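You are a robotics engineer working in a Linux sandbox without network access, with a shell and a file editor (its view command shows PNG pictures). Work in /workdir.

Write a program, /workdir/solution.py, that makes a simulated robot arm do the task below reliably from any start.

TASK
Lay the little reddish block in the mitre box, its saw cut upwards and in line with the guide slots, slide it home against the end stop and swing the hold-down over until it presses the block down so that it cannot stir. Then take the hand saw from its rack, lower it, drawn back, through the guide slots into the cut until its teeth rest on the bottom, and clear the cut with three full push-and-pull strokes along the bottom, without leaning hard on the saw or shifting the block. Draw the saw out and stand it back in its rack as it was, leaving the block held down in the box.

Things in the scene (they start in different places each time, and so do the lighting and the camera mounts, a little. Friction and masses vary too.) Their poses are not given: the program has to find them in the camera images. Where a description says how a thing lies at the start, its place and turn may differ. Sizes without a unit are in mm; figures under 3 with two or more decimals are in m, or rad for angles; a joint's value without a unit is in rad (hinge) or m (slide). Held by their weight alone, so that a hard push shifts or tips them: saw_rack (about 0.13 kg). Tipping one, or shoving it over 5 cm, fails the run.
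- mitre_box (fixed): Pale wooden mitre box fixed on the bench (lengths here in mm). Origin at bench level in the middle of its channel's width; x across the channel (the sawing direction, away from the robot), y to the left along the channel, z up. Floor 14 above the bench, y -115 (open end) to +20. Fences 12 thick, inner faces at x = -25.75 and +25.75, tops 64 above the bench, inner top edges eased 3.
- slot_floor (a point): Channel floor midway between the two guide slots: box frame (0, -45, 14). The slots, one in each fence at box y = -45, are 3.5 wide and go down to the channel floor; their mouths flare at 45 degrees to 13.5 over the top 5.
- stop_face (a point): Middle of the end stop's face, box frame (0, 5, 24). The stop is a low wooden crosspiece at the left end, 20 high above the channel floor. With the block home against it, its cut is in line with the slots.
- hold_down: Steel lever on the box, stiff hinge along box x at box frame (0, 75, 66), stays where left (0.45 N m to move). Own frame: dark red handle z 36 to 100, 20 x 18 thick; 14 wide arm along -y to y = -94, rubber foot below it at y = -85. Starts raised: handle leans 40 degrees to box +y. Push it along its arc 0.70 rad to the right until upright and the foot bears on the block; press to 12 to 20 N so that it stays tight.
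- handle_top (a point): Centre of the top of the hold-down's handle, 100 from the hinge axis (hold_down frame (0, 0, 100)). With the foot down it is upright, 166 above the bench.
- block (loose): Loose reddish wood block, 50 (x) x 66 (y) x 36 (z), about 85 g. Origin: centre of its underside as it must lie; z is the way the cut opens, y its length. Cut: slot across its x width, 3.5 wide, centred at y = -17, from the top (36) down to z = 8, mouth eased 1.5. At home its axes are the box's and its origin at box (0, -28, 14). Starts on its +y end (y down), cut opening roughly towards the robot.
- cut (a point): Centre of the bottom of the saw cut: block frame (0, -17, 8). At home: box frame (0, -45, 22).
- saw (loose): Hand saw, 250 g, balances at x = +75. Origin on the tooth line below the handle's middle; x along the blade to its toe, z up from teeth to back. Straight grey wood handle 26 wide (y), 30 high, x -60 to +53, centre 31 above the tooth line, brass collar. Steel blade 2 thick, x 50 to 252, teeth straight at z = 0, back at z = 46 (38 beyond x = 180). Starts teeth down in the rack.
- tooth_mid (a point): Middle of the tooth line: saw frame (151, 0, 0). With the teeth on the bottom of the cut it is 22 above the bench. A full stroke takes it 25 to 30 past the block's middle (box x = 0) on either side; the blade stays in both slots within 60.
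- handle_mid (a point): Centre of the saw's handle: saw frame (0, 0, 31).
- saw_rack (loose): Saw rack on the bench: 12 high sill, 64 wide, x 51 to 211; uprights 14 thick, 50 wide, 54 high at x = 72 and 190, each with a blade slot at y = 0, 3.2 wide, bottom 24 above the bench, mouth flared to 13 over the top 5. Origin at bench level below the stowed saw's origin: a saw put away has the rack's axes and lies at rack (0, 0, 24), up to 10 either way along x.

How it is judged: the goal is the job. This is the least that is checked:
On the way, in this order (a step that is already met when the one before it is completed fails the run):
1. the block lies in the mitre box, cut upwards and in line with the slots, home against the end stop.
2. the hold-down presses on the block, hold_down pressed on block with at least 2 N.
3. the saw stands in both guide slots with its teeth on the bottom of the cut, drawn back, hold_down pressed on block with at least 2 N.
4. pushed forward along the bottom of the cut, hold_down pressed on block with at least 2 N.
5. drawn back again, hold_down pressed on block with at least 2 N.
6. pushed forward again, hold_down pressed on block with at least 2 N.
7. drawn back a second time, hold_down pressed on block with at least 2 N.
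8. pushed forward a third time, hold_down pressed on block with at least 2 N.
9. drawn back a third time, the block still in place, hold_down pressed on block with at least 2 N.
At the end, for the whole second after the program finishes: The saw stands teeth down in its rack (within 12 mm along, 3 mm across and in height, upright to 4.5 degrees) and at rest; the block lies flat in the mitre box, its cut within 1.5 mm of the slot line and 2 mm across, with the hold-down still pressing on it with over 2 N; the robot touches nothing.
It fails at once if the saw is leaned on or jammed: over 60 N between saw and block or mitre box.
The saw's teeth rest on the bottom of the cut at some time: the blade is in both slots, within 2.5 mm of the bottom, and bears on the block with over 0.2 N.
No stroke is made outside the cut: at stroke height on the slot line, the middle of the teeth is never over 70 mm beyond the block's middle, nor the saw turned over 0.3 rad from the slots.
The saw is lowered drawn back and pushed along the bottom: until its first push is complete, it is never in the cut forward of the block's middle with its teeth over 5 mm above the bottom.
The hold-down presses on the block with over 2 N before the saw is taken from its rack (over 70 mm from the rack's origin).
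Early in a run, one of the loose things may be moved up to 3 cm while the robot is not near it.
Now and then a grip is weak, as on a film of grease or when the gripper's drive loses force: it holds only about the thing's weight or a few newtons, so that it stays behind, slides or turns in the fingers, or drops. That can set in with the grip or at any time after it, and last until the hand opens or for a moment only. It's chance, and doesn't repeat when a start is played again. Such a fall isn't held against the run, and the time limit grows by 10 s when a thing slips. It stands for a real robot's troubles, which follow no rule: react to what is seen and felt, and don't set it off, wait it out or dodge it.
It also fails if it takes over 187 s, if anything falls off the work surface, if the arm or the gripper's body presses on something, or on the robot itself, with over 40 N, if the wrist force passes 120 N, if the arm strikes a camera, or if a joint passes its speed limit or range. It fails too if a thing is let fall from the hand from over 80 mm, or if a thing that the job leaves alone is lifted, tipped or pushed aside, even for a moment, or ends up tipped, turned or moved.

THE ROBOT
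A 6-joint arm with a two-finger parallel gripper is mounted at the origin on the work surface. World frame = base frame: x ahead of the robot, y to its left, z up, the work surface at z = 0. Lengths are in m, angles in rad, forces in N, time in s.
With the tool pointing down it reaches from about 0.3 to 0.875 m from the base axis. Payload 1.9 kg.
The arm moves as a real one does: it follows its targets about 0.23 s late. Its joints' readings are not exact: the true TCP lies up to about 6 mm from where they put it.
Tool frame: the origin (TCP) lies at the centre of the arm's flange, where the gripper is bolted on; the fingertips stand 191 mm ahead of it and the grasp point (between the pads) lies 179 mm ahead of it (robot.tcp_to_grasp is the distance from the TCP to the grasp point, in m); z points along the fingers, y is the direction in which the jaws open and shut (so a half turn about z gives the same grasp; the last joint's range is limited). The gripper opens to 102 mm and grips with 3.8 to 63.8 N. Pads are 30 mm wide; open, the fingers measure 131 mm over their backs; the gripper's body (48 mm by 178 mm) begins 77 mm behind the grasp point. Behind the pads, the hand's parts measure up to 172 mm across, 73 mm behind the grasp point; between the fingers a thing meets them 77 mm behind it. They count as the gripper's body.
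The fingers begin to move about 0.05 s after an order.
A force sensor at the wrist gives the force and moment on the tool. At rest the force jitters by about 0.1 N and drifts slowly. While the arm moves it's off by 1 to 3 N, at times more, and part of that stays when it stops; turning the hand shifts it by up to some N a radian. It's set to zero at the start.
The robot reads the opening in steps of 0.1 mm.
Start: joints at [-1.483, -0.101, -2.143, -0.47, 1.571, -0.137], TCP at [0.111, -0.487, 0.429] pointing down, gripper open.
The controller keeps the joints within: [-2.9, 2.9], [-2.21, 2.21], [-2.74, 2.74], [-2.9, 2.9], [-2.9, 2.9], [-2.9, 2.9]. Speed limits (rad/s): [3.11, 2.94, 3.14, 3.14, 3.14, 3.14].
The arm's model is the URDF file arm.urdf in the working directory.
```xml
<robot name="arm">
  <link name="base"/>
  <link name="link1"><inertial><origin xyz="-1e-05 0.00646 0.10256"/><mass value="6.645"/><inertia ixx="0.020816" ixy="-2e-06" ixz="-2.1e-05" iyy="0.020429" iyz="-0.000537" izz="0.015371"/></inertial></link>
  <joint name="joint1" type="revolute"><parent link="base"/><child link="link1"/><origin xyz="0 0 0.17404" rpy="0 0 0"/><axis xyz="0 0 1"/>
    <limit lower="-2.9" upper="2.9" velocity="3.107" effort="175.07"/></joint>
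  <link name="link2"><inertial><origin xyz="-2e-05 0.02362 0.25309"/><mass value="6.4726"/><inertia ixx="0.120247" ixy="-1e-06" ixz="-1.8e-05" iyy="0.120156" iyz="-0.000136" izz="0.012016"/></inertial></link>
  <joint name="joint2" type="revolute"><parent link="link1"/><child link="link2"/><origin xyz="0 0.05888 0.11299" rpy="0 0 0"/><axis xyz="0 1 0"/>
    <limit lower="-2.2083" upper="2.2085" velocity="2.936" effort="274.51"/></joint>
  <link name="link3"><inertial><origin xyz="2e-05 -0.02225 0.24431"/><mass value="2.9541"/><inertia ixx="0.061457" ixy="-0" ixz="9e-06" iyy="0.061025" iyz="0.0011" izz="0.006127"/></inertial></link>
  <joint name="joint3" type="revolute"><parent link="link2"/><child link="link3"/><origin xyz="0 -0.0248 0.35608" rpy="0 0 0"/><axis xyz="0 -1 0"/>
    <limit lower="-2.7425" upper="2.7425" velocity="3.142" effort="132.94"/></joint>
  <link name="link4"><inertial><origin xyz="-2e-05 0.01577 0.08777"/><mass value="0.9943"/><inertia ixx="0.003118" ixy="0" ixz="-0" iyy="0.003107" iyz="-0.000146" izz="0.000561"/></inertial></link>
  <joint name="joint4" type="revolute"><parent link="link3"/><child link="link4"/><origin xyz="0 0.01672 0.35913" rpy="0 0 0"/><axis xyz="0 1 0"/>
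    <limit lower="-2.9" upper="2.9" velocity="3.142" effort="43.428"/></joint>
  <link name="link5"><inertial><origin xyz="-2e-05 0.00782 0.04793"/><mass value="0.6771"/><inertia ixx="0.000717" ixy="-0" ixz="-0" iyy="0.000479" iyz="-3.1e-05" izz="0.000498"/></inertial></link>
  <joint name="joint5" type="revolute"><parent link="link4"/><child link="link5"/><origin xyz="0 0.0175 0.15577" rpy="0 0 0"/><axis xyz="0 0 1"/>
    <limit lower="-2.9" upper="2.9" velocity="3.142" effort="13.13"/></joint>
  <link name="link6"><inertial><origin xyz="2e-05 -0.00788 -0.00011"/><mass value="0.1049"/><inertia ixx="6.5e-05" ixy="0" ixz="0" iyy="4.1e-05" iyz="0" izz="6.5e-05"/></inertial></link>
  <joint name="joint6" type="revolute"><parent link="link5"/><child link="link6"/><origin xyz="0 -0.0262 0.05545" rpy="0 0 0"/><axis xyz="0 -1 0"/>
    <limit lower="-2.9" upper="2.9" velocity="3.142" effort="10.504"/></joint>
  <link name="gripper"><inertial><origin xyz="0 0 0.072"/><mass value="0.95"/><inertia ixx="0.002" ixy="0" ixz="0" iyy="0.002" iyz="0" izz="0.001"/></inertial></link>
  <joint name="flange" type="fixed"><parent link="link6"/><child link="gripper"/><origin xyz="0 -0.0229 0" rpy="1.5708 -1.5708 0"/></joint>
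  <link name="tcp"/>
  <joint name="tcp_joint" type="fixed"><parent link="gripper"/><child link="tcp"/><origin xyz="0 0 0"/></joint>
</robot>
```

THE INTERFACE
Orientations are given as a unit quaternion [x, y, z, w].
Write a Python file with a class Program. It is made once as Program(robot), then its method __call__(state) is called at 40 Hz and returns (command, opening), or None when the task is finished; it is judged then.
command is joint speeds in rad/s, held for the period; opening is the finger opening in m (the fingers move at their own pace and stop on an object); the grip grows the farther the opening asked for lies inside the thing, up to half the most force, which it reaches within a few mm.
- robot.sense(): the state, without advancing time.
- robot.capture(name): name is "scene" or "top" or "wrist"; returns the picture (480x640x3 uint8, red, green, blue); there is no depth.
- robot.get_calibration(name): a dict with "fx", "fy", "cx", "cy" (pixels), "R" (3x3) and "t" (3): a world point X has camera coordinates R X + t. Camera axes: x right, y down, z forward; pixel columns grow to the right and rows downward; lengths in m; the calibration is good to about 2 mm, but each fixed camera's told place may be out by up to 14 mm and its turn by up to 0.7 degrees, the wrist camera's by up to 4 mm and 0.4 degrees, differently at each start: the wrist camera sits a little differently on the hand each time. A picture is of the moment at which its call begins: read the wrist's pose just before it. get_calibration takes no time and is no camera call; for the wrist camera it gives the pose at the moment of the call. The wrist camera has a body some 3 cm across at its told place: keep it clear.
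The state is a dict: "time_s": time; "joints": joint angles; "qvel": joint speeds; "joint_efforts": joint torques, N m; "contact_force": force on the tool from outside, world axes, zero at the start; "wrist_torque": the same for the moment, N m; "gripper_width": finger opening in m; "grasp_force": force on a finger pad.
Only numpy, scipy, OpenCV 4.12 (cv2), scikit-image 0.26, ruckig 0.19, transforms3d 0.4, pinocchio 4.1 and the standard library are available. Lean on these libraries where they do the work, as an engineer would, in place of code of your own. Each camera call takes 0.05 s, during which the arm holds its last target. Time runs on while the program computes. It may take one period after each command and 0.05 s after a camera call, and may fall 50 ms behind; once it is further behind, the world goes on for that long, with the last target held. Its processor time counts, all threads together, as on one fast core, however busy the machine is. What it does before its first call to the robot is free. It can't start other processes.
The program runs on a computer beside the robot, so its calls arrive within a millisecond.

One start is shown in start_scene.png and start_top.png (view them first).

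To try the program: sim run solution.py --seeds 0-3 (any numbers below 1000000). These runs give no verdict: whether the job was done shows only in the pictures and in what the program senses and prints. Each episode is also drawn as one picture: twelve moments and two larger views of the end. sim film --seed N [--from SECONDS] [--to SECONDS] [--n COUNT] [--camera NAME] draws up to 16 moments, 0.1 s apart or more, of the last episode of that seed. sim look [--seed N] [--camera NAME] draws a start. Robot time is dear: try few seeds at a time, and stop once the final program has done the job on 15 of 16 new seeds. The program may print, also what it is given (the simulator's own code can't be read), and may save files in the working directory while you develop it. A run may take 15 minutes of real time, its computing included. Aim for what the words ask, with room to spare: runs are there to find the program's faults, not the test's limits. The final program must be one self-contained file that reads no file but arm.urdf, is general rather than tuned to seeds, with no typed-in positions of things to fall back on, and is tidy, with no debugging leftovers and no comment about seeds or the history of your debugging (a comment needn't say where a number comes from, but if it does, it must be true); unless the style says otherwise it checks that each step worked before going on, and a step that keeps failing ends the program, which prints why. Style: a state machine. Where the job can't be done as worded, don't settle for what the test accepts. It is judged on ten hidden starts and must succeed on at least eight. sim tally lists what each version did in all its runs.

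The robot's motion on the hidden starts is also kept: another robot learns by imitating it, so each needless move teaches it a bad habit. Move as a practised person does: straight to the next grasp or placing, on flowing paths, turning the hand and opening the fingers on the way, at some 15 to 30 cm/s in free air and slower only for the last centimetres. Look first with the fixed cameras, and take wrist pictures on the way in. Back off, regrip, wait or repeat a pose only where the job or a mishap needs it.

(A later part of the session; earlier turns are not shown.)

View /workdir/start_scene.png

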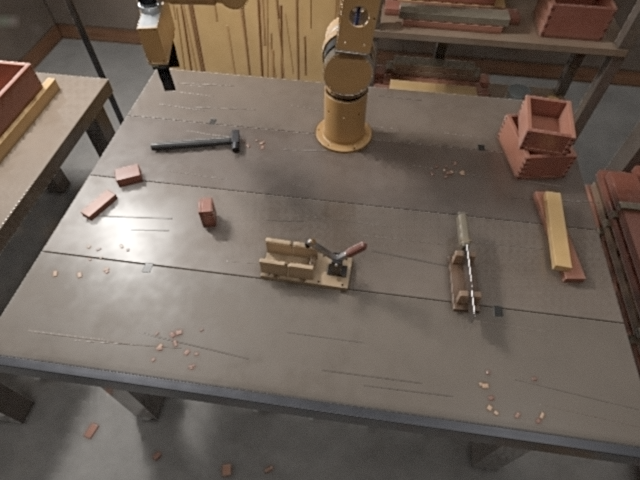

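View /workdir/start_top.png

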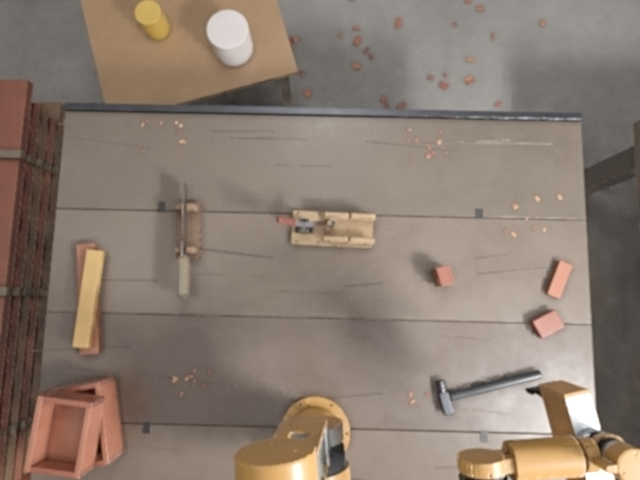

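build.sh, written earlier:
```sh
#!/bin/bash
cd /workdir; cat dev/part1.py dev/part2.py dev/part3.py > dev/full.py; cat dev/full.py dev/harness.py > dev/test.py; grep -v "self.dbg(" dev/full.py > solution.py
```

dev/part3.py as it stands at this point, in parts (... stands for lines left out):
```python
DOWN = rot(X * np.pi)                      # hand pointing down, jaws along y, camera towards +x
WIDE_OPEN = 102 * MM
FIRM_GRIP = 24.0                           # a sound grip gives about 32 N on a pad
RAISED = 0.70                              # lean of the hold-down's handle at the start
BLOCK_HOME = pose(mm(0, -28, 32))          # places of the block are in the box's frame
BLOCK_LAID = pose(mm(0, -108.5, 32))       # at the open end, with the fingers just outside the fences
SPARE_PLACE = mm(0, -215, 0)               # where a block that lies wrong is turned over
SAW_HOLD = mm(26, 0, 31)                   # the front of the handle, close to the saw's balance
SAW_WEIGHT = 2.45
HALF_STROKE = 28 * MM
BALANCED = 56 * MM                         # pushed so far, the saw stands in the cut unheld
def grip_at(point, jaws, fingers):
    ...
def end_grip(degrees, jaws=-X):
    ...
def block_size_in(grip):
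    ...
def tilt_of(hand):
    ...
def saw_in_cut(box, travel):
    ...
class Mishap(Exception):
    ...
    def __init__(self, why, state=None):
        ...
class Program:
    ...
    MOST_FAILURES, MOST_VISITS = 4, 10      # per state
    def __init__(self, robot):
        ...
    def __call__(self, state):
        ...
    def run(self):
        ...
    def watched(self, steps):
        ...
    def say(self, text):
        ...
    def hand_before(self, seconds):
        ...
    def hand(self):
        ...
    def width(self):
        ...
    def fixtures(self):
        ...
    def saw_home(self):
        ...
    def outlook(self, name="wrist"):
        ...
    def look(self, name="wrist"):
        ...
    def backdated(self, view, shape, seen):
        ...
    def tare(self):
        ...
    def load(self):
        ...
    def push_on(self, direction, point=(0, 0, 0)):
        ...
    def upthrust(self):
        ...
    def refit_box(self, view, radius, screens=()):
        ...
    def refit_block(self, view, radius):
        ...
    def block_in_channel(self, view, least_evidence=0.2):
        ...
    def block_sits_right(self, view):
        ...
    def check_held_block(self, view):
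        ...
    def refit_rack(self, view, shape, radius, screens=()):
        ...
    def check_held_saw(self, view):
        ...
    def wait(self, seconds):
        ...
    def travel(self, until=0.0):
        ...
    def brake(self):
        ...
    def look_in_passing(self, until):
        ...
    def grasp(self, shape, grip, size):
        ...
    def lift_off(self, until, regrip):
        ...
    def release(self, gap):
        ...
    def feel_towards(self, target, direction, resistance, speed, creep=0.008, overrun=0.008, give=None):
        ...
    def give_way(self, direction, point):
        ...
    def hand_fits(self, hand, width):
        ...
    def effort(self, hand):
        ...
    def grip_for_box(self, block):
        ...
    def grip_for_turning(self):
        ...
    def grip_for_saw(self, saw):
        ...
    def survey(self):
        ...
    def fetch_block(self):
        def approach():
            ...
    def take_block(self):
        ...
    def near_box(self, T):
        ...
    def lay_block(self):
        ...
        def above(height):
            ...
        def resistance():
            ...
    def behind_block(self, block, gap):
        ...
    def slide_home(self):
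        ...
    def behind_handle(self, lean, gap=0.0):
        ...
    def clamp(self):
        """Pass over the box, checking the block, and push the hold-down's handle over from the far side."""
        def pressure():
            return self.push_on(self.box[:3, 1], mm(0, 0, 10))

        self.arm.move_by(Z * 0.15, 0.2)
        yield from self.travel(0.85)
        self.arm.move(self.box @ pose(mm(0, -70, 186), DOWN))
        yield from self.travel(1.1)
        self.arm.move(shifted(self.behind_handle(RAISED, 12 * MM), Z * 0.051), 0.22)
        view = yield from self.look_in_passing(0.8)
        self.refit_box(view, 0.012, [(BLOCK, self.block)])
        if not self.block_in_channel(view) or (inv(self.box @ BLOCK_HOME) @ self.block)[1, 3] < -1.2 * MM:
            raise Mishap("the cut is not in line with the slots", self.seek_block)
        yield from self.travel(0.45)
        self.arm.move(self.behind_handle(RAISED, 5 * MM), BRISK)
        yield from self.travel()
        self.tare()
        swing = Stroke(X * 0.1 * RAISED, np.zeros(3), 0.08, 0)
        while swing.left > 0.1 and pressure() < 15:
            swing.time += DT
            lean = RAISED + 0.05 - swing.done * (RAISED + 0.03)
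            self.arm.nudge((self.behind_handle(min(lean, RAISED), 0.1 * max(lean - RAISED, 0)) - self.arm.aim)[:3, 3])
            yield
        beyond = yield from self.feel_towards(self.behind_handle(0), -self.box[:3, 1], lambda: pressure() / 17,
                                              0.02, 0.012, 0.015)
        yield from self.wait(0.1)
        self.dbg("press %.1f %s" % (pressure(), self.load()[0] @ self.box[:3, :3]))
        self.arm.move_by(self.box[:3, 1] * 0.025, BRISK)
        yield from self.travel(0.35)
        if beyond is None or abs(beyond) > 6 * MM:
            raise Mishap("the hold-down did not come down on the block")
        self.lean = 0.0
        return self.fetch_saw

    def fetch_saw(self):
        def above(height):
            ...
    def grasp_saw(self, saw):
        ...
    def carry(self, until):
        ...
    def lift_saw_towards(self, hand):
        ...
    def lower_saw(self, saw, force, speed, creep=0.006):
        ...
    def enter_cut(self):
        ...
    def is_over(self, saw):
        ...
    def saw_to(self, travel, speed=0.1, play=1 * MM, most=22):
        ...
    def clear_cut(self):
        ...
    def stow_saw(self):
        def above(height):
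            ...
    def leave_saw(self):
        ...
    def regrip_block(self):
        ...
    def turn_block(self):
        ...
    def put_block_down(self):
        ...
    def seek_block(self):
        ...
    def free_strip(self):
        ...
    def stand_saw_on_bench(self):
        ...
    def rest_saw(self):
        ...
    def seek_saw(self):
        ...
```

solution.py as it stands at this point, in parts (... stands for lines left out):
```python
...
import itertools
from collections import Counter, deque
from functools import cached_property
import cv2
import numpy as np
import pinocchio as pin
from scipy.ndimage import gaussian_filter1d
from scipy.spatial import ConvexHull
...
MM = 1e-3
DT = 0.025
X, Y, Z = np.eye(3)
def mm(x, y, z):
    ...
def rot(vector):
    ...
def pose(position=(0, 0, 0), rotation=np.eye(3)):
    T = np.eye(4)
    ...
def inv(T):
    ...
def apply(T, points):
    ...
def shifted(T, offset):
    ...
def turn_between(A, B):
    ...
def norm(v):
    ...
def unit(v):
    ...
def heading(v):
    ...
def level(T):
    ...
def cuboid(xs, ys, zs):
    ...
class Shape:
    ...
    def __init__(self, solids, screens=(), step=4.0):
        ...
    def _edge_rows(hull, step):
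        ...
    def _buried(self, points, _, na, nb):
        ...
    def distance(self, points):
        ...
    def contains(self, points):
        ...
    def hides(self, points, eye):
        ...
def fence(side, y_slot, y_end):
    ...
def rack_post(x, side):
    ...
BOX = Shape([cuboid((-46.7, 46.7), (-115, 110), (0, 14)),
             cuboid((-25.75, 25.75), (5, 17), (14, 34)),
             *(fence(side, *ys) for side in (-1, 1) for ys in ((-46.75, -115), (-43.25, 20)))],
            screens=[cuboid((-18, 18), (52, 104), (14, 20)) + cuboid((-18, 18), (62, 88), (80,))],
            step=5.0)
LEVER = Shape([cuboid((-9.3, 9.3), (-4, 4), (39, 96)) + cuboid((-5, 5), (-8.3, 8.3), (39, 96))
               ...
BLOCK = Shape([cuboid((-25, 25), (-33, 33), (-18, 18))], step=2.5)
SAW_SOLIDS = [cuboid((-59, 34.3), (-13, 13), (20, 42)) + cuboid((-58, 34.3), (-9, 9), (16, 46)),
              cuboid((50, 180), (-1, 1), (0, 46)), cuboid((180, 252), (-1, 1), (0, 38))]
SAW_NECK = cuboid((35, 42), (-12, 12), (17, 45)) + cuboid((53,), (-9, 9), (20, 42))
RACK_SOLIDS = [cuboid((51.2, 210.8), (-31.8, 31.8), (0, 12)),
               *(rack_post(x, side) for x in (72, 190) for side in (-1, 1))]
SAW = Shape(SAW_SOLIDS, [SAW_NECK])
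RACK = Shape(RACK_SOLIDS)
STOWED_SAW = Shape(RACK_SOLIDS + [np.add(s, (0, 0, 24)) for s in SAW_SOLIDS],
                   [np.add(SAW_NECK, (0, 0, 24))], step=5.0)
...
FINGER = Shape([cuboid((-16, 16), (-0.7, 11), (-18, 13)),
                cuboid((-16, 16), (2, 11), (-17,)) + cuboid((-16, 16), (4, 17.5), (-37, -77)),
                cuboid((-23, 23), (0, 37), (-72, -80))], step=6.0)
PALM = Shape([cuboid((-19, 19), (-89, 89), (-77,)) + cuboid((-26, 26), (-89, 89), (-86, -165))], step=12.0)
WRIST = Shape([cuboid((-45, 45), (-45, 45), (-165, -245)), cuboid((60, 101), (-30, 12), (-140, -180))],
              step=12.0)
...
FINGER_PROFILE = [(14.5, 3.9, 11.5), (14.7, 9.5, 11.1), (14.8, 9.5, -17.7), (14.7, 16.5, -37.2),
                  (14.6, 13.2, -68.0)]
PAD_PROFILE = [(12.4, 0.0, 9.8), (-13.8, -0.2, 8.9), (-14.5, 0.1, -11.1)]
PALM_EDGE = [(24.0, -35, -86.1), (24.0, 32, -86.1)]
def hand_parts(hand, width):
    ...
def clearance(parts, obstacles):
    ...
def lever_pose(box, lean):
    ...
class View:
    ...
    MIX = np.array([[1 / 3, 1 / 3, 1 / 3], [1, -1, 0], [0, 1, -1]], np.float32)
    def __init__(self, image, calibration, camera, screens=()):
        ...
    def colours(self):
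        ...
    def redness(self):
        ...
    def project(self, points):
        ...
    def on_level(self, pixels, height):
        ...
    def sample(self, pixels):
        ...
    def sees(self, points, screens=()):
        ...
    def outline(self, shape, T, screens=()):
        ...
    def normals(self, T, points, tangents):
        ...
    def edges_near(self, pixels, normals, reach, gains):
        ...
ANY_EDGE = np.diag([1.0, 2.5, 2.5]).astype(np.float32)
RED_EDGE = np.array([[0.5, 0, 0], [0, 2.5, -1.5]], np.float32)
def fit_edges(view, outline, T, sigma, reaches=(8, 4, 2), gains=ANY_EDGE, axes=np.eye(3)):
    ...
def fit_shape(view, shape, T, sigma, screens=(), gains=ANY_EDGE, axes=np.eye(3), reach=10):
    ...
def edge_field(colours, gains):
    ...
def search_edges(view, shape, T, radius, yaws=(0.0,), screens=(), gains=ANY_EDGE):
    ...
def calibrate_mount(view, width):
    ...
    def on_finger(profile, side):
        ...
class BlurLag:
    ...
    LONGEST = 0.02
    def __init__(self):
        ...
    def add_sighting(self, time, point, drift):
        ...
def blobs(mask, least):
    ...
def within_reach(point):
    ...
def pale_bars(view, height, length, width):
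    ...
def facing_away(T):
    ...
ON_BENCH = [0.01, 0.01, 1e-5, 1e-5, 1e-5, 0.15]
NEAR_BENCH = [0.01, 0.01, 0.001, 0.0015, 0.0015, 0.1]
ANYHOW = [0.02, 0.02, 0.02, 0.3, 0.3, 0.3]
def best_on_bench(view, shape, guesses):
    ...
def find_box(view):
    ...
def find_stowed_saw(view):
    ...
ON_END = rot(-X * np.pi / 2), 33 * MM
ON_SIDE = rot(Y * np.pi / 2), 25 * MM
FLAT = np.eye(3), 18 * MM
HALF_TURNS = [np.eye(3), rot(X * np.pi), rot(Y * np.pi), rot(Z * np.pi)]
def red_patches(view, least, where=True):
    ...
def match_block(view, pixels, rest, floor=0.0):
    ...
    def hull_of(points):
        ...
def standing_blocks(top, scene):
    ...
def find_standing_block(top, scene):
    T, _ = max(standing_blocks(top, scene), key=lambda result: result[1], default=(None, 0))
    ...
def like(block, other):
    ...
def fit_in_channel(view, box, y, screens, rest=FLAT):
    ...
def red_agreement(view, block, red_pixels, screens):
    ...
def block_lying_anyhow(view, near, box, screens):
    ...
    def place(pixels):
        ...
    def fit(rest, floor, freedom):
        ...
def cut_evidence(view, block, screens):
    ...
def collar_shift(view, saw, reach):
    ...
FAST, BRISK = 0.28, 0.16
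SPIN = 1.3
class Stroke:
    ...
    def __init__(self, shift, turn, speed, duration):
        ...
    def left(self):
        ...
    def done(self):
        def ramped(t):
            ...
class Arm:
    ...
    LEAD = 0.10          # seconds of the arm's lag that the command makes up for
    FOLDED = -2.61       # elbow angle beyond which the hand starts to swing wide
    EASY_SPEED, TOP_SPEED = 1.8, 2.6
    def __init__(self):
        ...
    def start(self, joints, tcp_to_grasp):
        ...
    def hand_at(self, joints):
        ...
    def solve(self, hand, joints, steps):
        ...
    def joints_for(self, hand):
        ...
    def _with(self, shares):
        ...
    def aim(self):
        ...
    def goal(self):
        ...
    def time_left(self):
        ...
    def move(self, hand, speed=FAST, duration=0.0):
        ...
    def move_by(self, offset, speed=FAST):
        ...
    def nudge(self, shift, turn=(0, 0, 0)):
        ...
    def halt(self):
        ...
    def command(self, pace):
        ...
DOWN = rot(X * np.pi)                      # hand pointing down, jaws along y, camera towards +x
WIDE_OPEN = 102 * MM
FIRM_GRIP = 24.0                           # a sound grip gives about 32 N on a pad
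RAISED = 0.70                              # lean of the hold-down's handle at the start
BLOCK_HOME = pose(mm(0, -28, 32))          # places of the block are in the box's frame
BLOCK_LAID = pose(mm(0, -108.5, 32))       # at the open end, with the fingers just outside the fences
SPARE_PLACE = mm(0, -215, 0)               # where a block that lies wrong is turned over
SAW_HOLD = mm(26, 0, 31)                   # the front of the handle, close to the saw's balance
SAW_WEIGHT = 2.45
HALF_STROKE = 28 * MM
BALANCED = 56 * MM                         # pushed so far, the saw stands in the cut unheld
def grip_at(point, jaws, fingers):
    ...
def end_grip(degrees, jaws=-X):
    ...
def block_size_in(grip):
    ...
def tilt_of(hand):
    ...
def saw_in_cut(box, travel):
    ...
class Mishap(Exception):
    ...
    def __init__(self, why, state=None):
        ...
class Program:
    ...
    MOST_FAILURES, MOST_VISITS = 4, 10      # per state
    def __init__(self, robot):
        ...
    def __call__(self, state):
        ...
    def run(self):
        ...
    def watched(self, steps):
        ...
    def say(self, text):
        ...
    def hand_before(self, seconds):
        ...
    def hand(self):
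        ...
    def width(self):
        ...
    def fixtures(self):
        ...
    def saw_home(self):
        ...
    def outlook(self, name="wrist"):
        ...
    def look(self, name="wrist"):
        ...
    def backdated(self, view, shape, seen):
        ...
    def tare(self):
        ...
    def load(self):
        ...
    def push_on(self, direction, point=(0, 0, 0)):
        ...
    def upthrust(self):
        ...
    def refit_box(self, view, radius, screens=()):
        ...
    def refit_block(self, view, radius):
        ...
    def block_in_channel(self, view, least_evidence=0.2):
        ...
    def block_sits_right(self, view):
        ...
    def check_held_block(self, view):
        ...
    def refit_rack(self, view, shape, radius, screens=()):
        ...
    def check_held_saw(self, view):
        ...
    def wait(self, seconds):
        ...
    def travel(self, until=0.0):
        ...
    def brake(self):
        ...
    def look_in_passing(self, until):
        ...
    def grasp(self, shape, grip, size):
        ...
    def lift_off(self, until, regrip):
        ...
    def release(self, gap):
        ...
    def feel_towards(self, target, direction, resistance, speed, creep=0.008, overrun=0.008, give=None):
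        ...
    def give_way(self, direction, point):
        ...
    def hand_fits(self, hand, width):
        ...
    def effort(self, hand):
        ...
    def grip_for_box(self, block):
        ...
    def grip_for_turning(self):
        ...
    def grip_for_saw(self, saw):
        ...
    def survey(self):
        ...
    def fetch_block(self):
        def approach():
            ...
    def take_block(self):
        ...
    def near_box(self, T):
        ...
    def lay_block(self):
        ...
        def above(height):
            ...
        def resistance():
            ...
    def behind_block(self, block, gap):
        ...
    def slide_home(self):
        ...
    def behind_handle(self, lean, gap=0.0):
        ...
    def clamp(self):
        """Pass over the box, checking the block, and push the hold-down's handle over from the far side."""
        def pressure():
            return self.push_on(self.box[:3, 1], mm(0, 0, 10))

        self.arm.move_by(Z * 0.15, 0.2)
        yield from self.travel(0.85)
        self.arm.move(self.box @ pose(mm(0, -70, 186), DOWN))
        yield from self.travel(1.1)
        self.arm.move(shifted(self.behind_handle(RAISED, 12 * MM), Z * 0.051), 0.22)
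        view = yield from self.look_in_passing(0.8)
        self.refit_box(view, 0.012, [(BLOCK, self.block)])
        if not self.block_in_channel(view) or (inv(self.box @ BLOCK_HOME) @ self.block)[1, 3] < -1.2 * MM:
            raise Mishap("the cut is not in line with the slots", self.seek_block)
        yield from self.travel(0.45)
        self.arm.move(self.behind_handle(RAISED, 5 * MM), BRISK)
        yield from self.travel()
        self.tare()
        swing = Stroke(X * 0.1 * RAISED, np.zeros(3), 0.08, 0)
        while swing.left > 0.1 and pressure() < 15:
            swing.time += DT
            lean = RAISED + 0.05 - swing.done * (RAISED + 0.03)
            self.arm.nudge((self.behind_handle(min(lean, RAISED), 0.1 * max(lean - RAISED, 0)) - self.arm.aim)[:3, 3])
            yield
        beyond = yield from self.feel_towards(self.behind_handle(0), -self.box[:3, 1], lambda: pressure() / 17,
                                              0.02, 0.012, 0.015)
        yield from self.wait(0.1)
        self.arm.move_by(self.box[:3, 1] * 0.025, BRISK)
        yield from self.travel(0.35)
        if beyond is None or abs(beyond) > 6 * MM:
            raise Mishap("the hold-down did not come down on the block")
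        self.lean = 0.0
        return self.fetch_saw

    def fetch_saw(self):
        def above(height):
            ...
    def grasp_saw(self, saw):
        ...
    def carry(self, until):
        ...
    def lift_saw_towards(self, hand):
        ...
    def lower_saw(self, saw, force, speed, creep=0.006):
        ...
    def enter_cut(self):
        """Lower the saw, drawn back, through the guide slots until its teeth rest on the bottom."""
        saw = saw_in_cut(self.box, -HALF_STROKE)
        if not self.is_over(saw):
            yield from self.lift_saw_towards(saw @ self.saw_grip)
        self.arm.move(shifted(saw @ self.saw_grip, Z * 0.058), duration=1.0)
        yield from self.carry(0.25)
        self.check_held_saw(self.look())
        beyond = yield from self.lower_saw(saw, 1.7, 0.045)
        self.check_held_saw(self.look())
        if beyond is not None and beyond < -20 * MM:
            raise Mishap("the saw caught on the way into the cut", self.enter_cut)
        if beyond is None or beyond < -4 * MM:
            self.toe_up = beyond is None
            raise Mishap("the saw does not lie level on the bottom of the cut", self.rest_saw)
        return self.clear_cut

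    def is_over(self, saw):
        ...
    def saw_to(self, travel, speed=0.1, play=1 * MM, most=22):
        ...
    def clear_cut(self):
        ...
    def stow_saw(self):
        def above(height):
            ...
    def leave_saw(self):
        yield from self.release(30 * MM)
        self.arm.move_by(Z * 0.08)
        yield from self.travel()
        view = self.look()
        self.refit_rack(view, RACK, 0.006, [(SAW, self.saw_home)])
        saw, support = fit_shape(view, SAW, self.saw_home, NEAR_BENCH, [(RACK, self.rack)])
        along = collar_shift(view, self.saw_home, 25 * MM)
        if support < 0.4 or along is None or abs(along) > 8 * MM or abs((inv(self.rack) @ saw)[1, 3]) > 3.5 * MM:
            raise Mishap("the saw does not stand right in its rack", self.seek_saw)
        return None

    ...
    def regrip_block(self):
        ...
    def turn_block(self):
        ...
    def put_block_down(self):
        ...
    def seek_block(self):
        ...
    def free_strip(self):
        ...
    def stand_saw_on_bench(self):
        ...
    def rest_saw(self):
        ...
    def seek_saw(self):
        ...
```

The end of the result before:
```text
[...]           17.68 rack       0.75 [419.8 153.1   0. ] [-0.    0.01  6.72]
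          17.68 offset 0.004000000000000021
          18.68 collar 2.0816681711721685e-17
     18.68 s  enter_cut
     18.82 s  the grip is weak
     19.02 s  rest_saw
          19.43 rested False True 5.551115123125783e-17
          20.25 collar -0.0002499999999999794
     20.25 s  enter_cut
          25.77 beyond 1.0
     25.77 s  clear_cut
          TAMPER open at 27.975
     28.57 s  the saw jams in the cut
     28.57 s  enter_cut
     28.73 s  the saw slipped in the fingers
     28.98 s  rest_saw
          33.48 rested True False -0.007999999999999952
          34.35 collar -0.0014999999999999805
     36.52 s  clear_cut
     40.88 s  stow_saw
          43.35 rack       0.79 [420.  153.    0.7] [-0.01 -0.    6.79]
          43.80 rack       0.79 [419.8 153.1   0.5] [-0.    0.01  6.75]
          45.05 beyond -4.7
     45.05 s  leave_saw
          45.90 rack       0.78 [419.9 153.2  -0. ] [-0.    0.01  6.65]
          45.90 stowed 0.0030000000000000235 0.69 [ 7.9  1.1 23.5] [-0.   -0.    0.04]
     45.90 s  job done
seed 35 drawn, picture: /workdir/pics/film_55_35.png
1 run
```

```bash
cd /workdir && python3 - <<'E'
s=open('dev/part3.py').read()
def rep(a,b,n=1):
    global s
    assert s.count(a)==n,(a,s.count(a))
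    s=s.replace(a,b)
rep("pressure() / 17,","pressure() / 16,")
rep('''        if not self.block_in_channel(view) or (inv(self.box @ BLOCK_HOME) @ self.block)[1, 3] < -1.2 * MM:
            raise Mishap("the cut is not in line with the slots", self.seek_block)
''','''        seen = self.block_in_channel(view)
        short = (inv(self.block) @ self.box @ BLOCK_HOME)[1, 3]
        if not seen or short > 1.2 * MM:
            raise Mishap("the cut is not in line with the slots", self.seek_block)
        self.say(f"the cut shows {abs(short) / MM:.1f} mm from the slot line")
''')
rep('''        self.dbg("press %.1f''','''        self.say(f"pressing the hold-down with {pressure():.1f} N")
        self.dbg("press %.1f''')
rep('''            raise Mishap("the saw does not lie level on the bottom of the cut", self.rest_saw)
''','''            raise Mishap("the saw does not lie level on the bottom of the cut", self.rest_saw)
        self.say(f"the teeth meet the bottom {abs(beyond) / MM:.1f} mm from its expected height")
''')
rep('''            raise Mishap("the saw does not stand right in its rack", self.seek_saw)
''','''            raise Mishap("the saw does not stand right in its rack", self.seek_saw)
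        self.say(f"the saw stands in its rack, {abs(along) / MM:.1f} mm along from where it stood")
''')
open('dev/part3.py','w').write(s)
E
dev/build.sh; awk 'length>120{print FILENAME": "FNR": "length}' solution.py; grep -n "dbg\|seed\|pickle\|open(" solution.py; python3 - <<'E'
import ast,re,collections
src=open('/workdir/solution.py').read();t=ast.parse(src)
w=collections.Counter(re.findall(r'\w+',src))
names={n.name for n in ast.walk(t) if isinstance(n,(ast.FunctionDef,ast.ClassDef))}|{n.id for n in ast.walk(t) if isinstance(n,ast.Name) and isinstance(n.ctx,ast.Store)}|{n.attr for n in ast.walk(t) if isinstance(n,ast.Attribute) and isinstance(n.ctx,ast.Store)}
print('used once:',[n for n in names if w[n]==1])
E
md5sum solution.py; sim run solution.py --seeds 100-103 2>&1 | tee -a dev/final_runs.txt
```

```text
used once: ['placement', '__call__']
5442787973d2f79ea1cbb2154d4fe96f  solution.py
seed 100: ran (38.05 s)
  peaks (forces smoothed over 0.04 s; joint_speed as a share of its limit): {'wrist_N': 16.53, 'joint_speed': 0.49}
  printed:
      0.00 s  survey
      0.17 s  fetch_block
      2.92 s  take_block
      3.90 s  lay_block
      8.97 s  slide_home
     11.05 s  clamp
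     13.25 s  the cut shows 0.5 mm from the slot line
     16.52 s  pressing the hold-down with 17.3 N
     16.68 s  fetch_saw
     19.80 s  enter_cut
     24.52 s  the teeth meet the bottom 1.4 mm from its expected height
     24.52 s  clear_cut
     31.12 s  stow_saw
     35.85 s  leave_saw
     36.70 s  the saw stands in its rack, 0.0 mm along from where it stood
     36.70 s  job done
seed 101: ran (36.8 s)
  peaks (forces smoothed over 0.04 s; joint_speed as a share of its limit): {'wrist_N': 18.41, 'joint_speed': 0.5}
  printed:
      0.00 s  survey
      0.17 s  fetch_block
      2.35 s  take_block
      3.33 s  lay_block
      8.43 s  slide_home
     10.47 s  clamp
     12.57 s  the cut shows 0.3 mm from the slot line
     15.65 s  pressing the hold-down with 17.7 N
     15.80 s  fetch_saw
     18.45 s  enter_cut
     23.60 s  the teeth meet the bottom 0.0 mm from its expected height
     23.60 s  clear_cut
     30.20 s  stow_saw
     34.60 s  leave_saw
     35.45 s  the saw stands in its rack, 0.3 mm along from where it stood
     35.45 s  job done
seed 102: ran (37.88 s)
  peaks (forces smoothed over 0.04 s; joint_speed as a share of its limit): {'wrist_N': 18.06, 'joint_speed': 0.52}
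  printed:
      0.00 s  survey
      0.17 s  fetch_block
      2.77 s  take_block
      3.75 s  lay_block
      8.78 s  slide_home
     10.82 s  clamp
     12.93 s  the cut shows 0.4 mm from the slot line
     16.05 s  pressing the hold-down with 17.5 N
     16.20 s  fetch_saw
     19.12 s  enter_cut
     24.52 s  the teeth meet the bottom 0.5 mm from its expected height
     24.52 s  clear_cut
     31.12 s  stow_saw
     35.67 s  leave_saw
     36.52 s  the saw stands in its rack, 0.5 mm along from where it stood
     36.52 s  job done
seed 103: ran (36.9 s)
  peaks (forces smoothed over 0.04 s; joint_speed as a share of its limit): {'wrist_N': 19.59, 'joint_speed': 0.62}
  printed:
      0.00 s  survey
      0.17 s  fetch_block
      2.73 s  take_block
      3.70 s  lay_block
      8.62 s  slide_home
     10.70 s  clamp
     12.80 s  the cut shows 0.3 mm from the slot line
     15.93 s  pressing the hold-down with 17.6 N
     16.10 s  fetch_saw
     18.45 s  enter_cut
     23.65 s  the teeth meet the bottom 0.0 mm from its expected height
     23.65 s  clear_cut
     30.25 s  stow_saw
     34.70 s  leave_saw
     35.55 s  the saw stands in its rack, 0.5 mm along from where it stood
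     35.55 s  job done
seed 100 drawn, picture: /workdir/pics/film_59_100.png
seed 101 drawn, picture: /workdir/pics/film_59_101.png
seed 102 drawn, picture: /workdir/pics/film_59_102.png
seed 103 drawn, picture: /workdir/pics/film_59_103.png
4 run
```

View /workdir/pics/film_59_100.png

```bash
cd /workdir && sim film --seed 103 --from 21.5 --to 31.5 --n 16 --camera wrist
```

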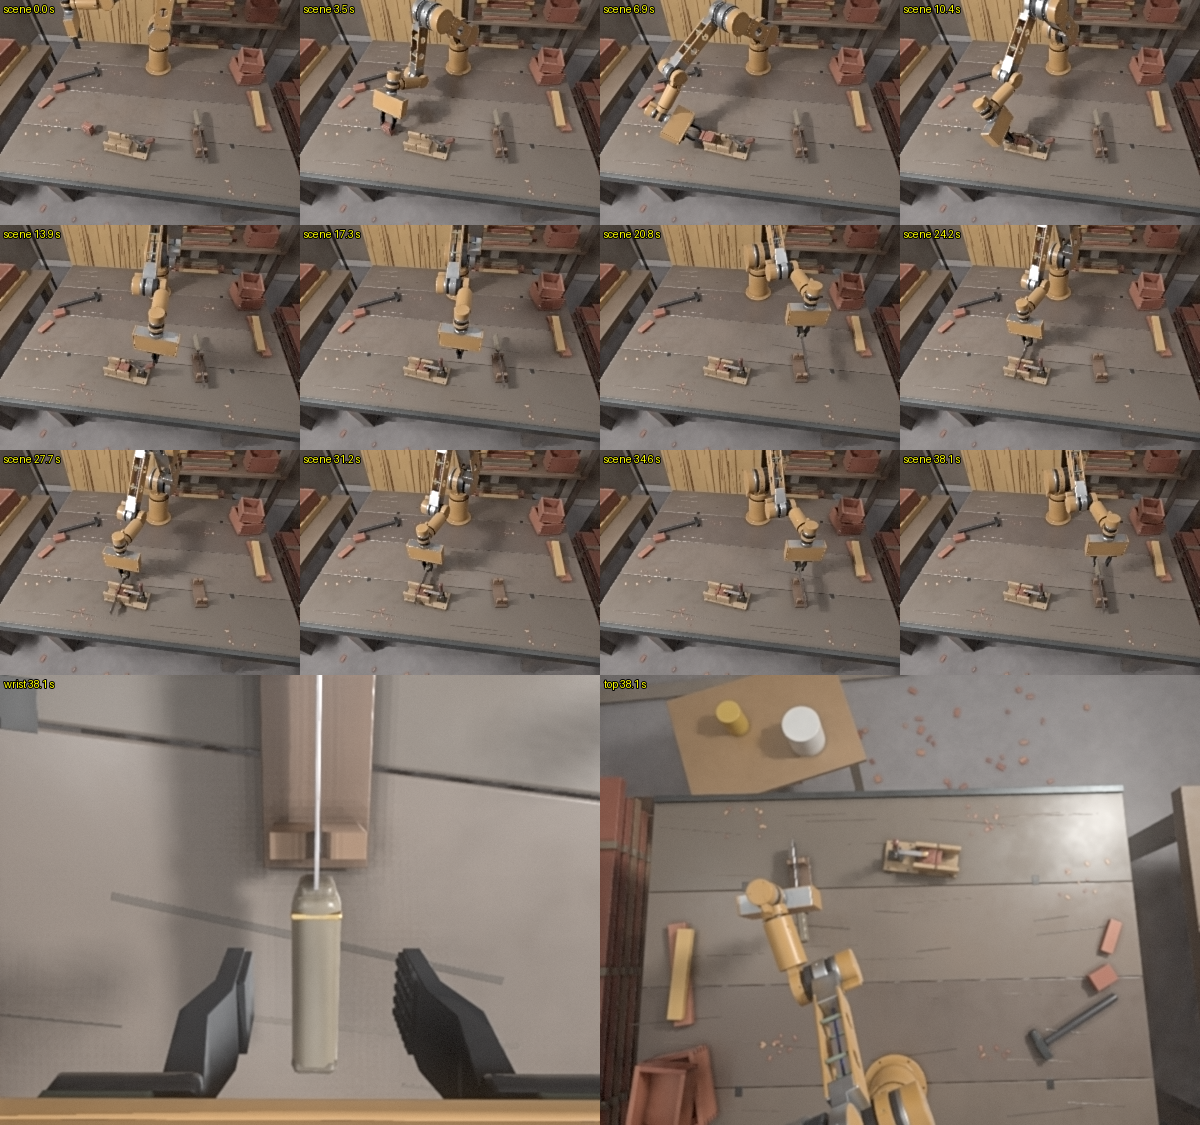

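```text
picture: /workdir/pics/part_6_103.png
```

View /workdir/pics/part_6_103.png

```bash
cd /workdir && sim run solution.py --seeds 104-109 2>&1 | tee -a dev/final_runs.txt | grep -v "s  \(survey\|take_block\|clear_cut\|leave_saw\|slide_home\)$\|printed"
```

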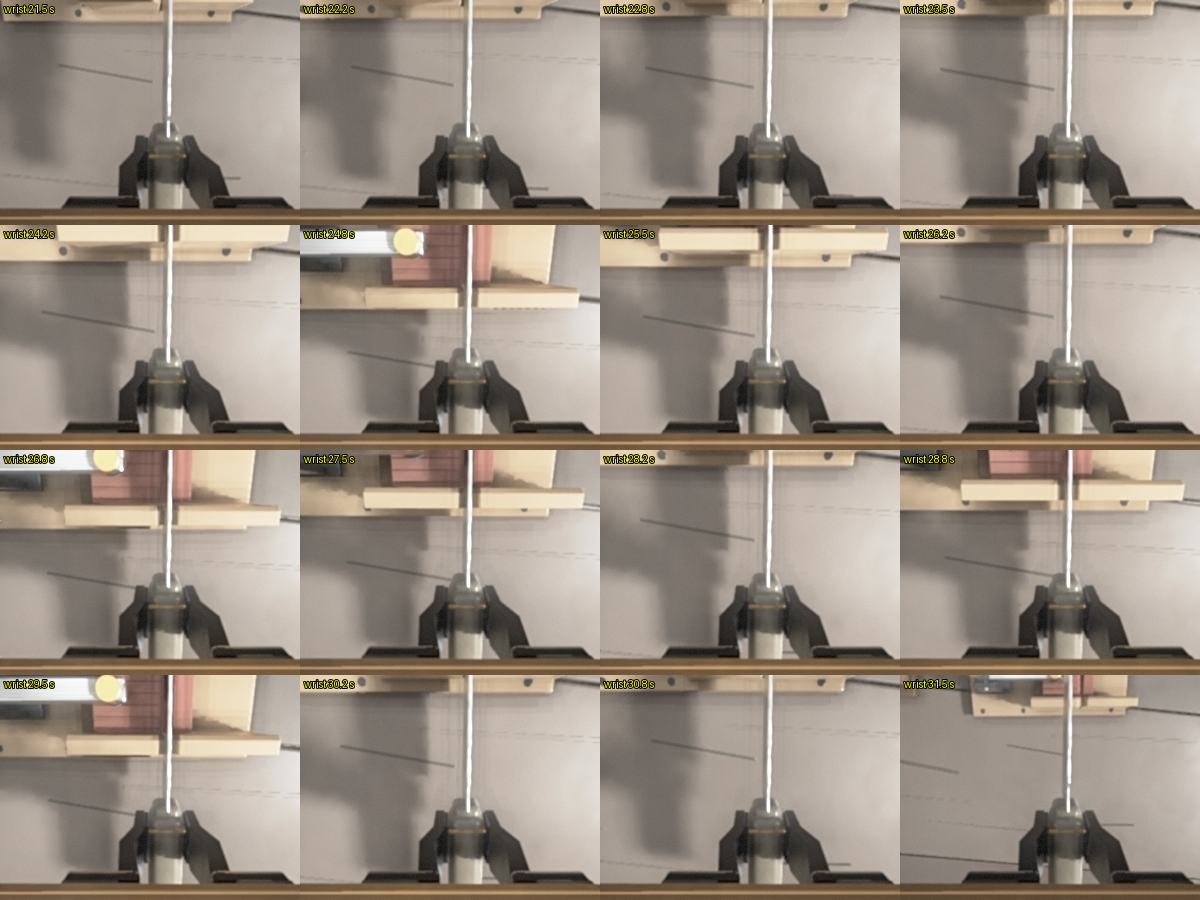

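```text
seed 104: ran (36.8 s)
  peaks (forces smoothed over 0.04 s; joint_speed as a share of its limit): {'wrist_N': 20.34, 'joint_speed': 0.6}
      0.17 s  fetch_block
      3.70 s  lay_block
     10.95 s  clamp
     13.05 s  the cut shows 0.2 mm from the slot line
     16.02 s  pressing the hold-down with 18.6 N
     16.18 s  fetch_saw
     18.73 s  enter_cut
     23.45 s  the teeth meet the bottom 0.3 mm from its expected height
     30.05 s  stow_saw
     35.45 s  the saw stands in its rack, 0.5 mm along from where it stood
     35.45 s  job done
seed 105: ran (36.28 s)
  peaks (forces smoothed over 0.04 s; joint_speed as a share of its limit): {'wrist_N': 16.54, 'joint_speed': 0.58}
      0.17 s  fetch_block
      3.75 s  lay_block
     10.47 s  clamp
     12.57 s  the cut shows 0.4 mm from the slot line
     15.72 s  pressing the hold-down with 17.5 N
     15.88 s  fetch_saw
     18.35 s  enter_cut
     23.00 s  the teeth meet the bottom 0.0 mm from its expected height
     29.60 s  stow_saw
     34.92 s  the saw stands in its rack, 0.5 mm along from where it stood
     34.92 s  job done
seed 106: ran (36.98 s)
  peaks (forces smoothed over 0.04 s; joint_speed as a share of its limit): {'wrist_N': 17.62, 'joint_speed': 0.56}
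      0.17 s  fetch_block
      3.58 s  lay_block
     10.45 s  clamp
     12.55 s  the cut shows 0.2 mm from the slot line
     15.68 s  pressing the hold-down with 17.7 N
     15.85 s  fetch_saw
     18.60 s  enter_cut
     23.43 s  the teeth meet the bottom 0.6 mm from its expected height
     30.02 s  stow_saw
     35.62 s  the saw stands in its rack, 0.3 mm along from where it stood
     35.62 s  job done
seed 107: ran (37.75 s)
  peaks (forces smoothed over 0.04 s; joint_speed as a share of its limit): {'wrist_N': 17.25, 'joint_speed': 0.44}
      0.17 s  fetch_block
      3.67 s  lay_block
     11.00 s  clamp
     13.10 s  the cut shows 0.3 mm from the slot line
     16.25 s  pressing the hold-down with 17.3 N
     16.40 s  fetch_saw
     19.20 s  enter_cut
     24.65 s  the teeth meet the bottom 2.5 mm from its expected height
     31.25 s  stow_saw
     36.40 s  the saw stands in its rack, 1.0 mm along from where it stood
     36.40 s  job done
seed 108: ran (36.1 s)
  peaks (forces smoothed over 0.04 s; joint_speed as a share of its limit): {'wrist_N': 19.29, 'joint_speed': 0.51}
      0.17 s  fetch_block
      3.50 s  lay_block
     10.57 s  clamp
     12.68 s  the cut shows 0.2 mm from the slot line
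     15.70 s  pressing the hold-down with 18.1 N
     15.85 s  fetch_saw
     18.57 s  enter_cut
     23.02 s  the teeth meet the bottom 0.1 mm from its expected height
     29.62 s  stow_saw
     34.75 s  the saw stands in its rack, 0.3 mm along from where it stood
     34.75 s  job done
seed 109: ran (45.7 s)
  peaks (forces smoothed over 0.04 s; joint_speed as a share of its limit): {'wrist_N': 16.83, 'joint_speed': 0.65}
      0.17 s  fetch_block
      3.30 s  lay_block
      4.65 s  the block left the fingers
      4.85 s  seek_block
      8.28 s  fetch_block
     10.88 s  lay_block
     17.82 s  clamp
     19.93 s  the cut shows 0.0 mm from the slot line
     23.05 s  pressing the hold-down with 17.5 N
     23.20 s  fetch_saw
     25.65 s  enter_cut
     25.80 s  the grip is weak
     26.00 s  rest_saw
     27.23 s  enter_cut
     32.48 s  the teeth meet the bottom 1.1 mm from its expected height
     39.08 s  stow_saw
     44.35 s  the saw stands in its rack, 0.5 mm along from where it stood
     44.35 s  job done
seed 104 drawn, picture: /workdir/pics/film_65_104.png
seed 105 drawn, picture: /workdir/pics/film_65_105.png
seed 106 drawn, picture: /workdir/pics/film_65_106.png
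seed 107 drawn, picture: /workdir/pics/film_65_107.png
seed 108 drawn, picture: /workdir/pics/film_65_108.png
seed 109 drawn, picture: /workdir/pics/film_65_109.png
6 run
```

View /workdir/pics/film_65_109.png

```bash
cd /workdir && sim film --seed 109 --from 3.5 --to 5.0 --n 16 --camera wrist; sim run solution.py --seeds 110-115 2>&1 | tee -a dev/final_runs.txt | grep -v "s  \(survey\|take_block\|clear_cut\|leave_saw\|slide_home\)$\|printed"
```

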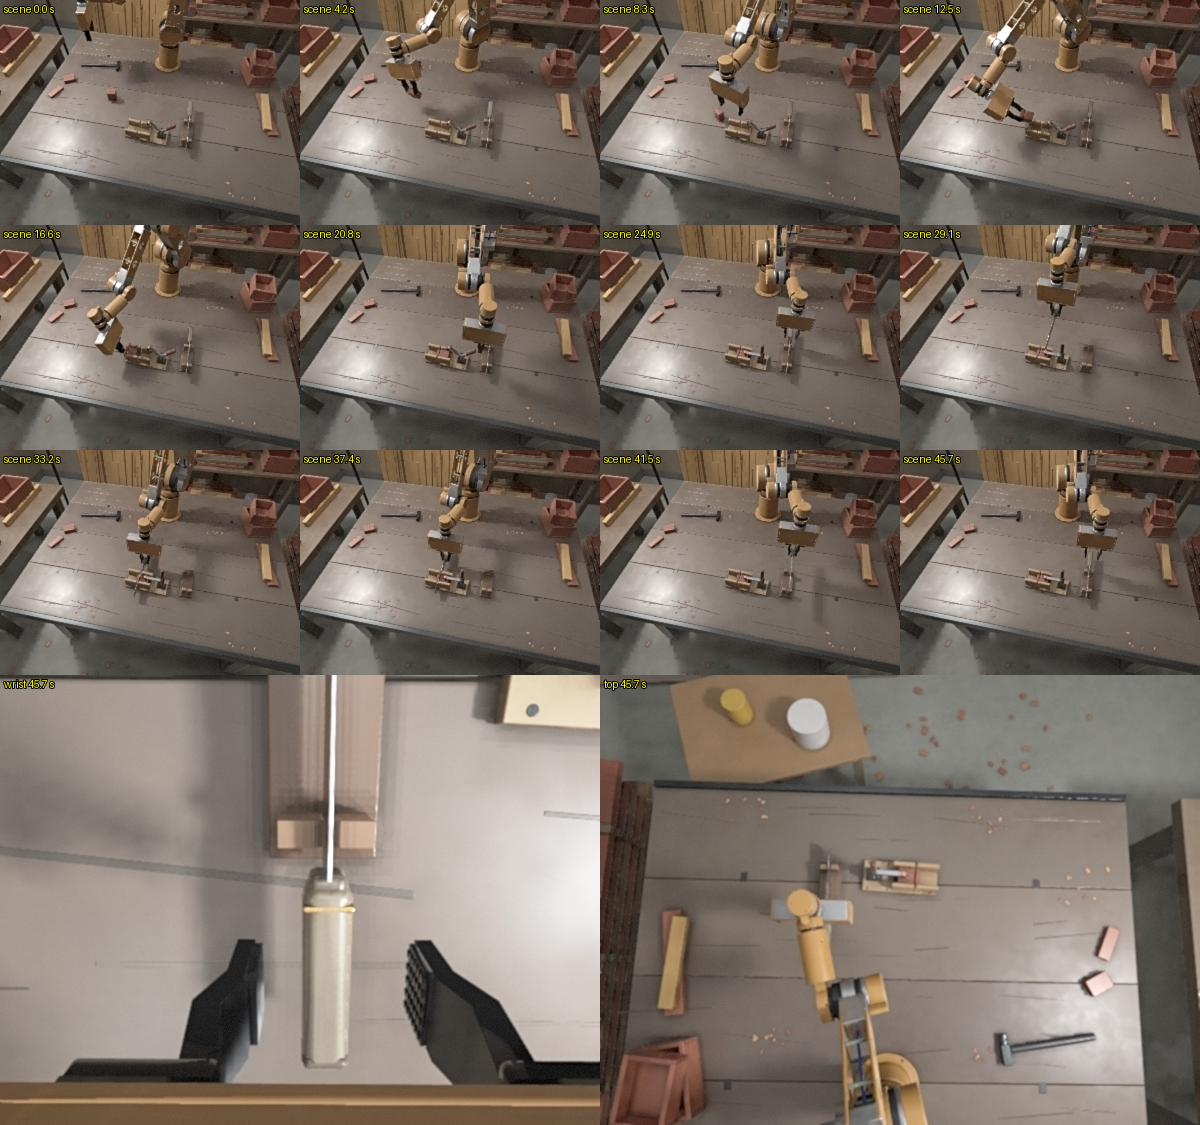

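```text
picture: /workdir/pics/part_7_109.png
seed 110: ran (36.5 s)
  peaks (forces smoothed over 0.04 s; joint_speed as a share of its limit): {'wrist_N': 17.33, 'joint_speed': 0.45}
      0.17 s  fetch_block
      3.60 s  lay_block
     10.93 s  clamp
     13.03 s  the cut shows 0.4 mm from the slot line
     16.15 s  pressing the hold-down with 17.7 N
     16.30 s  fetch_saw
     18.82 s  enter_cut
     23.38 s  the teeth meet the bottom 0.2 mm from its expected height
     29.98 s  stow_saw
     35.15 s  the saw stands in its rack, 0.3 mm along from where it stood
     35.15 s  job done
seed 111: ran (37.75 s, 0.05 s of it while the program computed)
  peaks (forces smoothed over 0.04 s; joint_speed as a share of its limit): {'wrist_N': 22.44, 'joint_speed': 0.55}
      0.17 s  fetch_block
      3.75 s  lay_block
     11.07 s  clamp
     13.18 s  the cut shows 0.4 mm from the slot line
     16.18 s  pressing the hold-down with 18.4 N
     16.35 s  fetch_saw
     19.07 s  enter_cut
     24.15 s  the teeth meet the bottom 0.1 mm from its expected height
     30.75 s  stow_saw
     36.40 s  the saw stands in its rack, 0.5 mm along from where it stood
     36.40 s  job done
seed 112: ran (60.2 s)
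  peaks (forces smoothed over 0.04 s; joint_speed as a share of its limit): {'wrist_N': 16.98, 'joint_speed': 0.49}
      0.17 s  fetch_block
      3.55 s  lay_block
     10.88 s  clamp
     13.07 s  the cut shows 0.9 mm from the slot line
     16.18 s  pressing the hold-down with 18.0 N
     16.32 s  fetch_saw
     19.20 s  enter_cut
     19.88 s  the grip is weak
     20.07 s  rest_saw
     24.70 s  enter_cut
     31.12 s  the saw does not lie level on the bottom of the cut
     31.12 s  rest_saw
     41.17 s  enter_cut
     46.33 s  the teeth meet the bottom 2.6 mm from its expected height
     52.92 s  stow_saw
     58.85 s  the saw stands in its rack, 1.5 mm along from where it stood
     58.85 s  job done
seed 113: ran (46.26 s, 0.23 s of it while the program computed)
  peaks (forces smoothed over 0.04 s; joint_speed as a share of its limit): {'wrist_N': 20.71, 'joint_speed': 0.54}
      0.17 s  fetch_block
      3.86 s  turn_block
      7.11 s  fetch_block
     10.33 s  lay_block
     17.46 s  clamp
     19.56 s  the cut shows 0.3 mm from the slot line
     22.53 s  pressing the hold-down with 18.0 N
     22.68 s  fetch_saw
     25.73 s  enter_cut
     32.08 s  the teeth meet the bottom 1.4 mm from its expected height
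     38.68 s  stow_saw
     44.91 s  the saw stands in its rack, 1.0 mm along from where it stood
     44.91 s  job done
seed 114: ran (37.85 s)
  peaks (forces smoothed over 0.04 s; joint_speed as a share of its limit): {'wrist_N': 22.59, 'joint_speed': 0.53}
      0.17 s  fetch_block
      3.73 s  lay_block
     10.88 s  clamp
     12.97 s  the cut shows 0.1 mm from the slot line
     16.05 s  pressing the hold-down with 17.9 N
     16.20 s  fetch_saw
     18.70 s  enter_cut
     24.35 s  the teeth meet the bottom 1.5 mm from its expected height
     30.95 s  stow_saw
     36.50 s  the saw stands in its rack, 0.5 mm along from where it stood
     36.50 s  job done
seed 115: ran (38.4 s)
  peaks (forces smoothed over 0.04 s; joint_speed as a share of its limit): {'wrist_N': 18.65, 'joint_speed': 0.6}
      0.17 s  fetch_block
      3.50 s  the grip is weak
      3.70 s  regrip_block
      5.62 s  lay_block
     12.62 s  clamp
     14.72 s  the cut shows 0.2 mm from the slot line
     17.82 s  pressing the hold-down with 17.4 N
     18.00 s  fetch_saw
     20.35 s  enter_cut
     25.07 s  the teeth meet the bottom 0.6 mm from its expected height
     31.68 s  stow_saw
     37.05 s  the saw stands in its rack, 0.3 mm along from where it stood
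     37.05 s  job done
seed 110 drawn, picture: /workdir/pics/film_71_110.png
seed 111 drawn, picture: /workdir/pics/film_71_111.png
seed 112 drawn, picture: /workdir/pics/film_71_112.png
seed 113 drawn, picture: /workdir/pics/film_71_113.png
seed 114 drawn, picture: /workdir/pics/film_71_114.png
seed 115 drawn, picture: /workdir/pics/film_71_115.png
6 run
```

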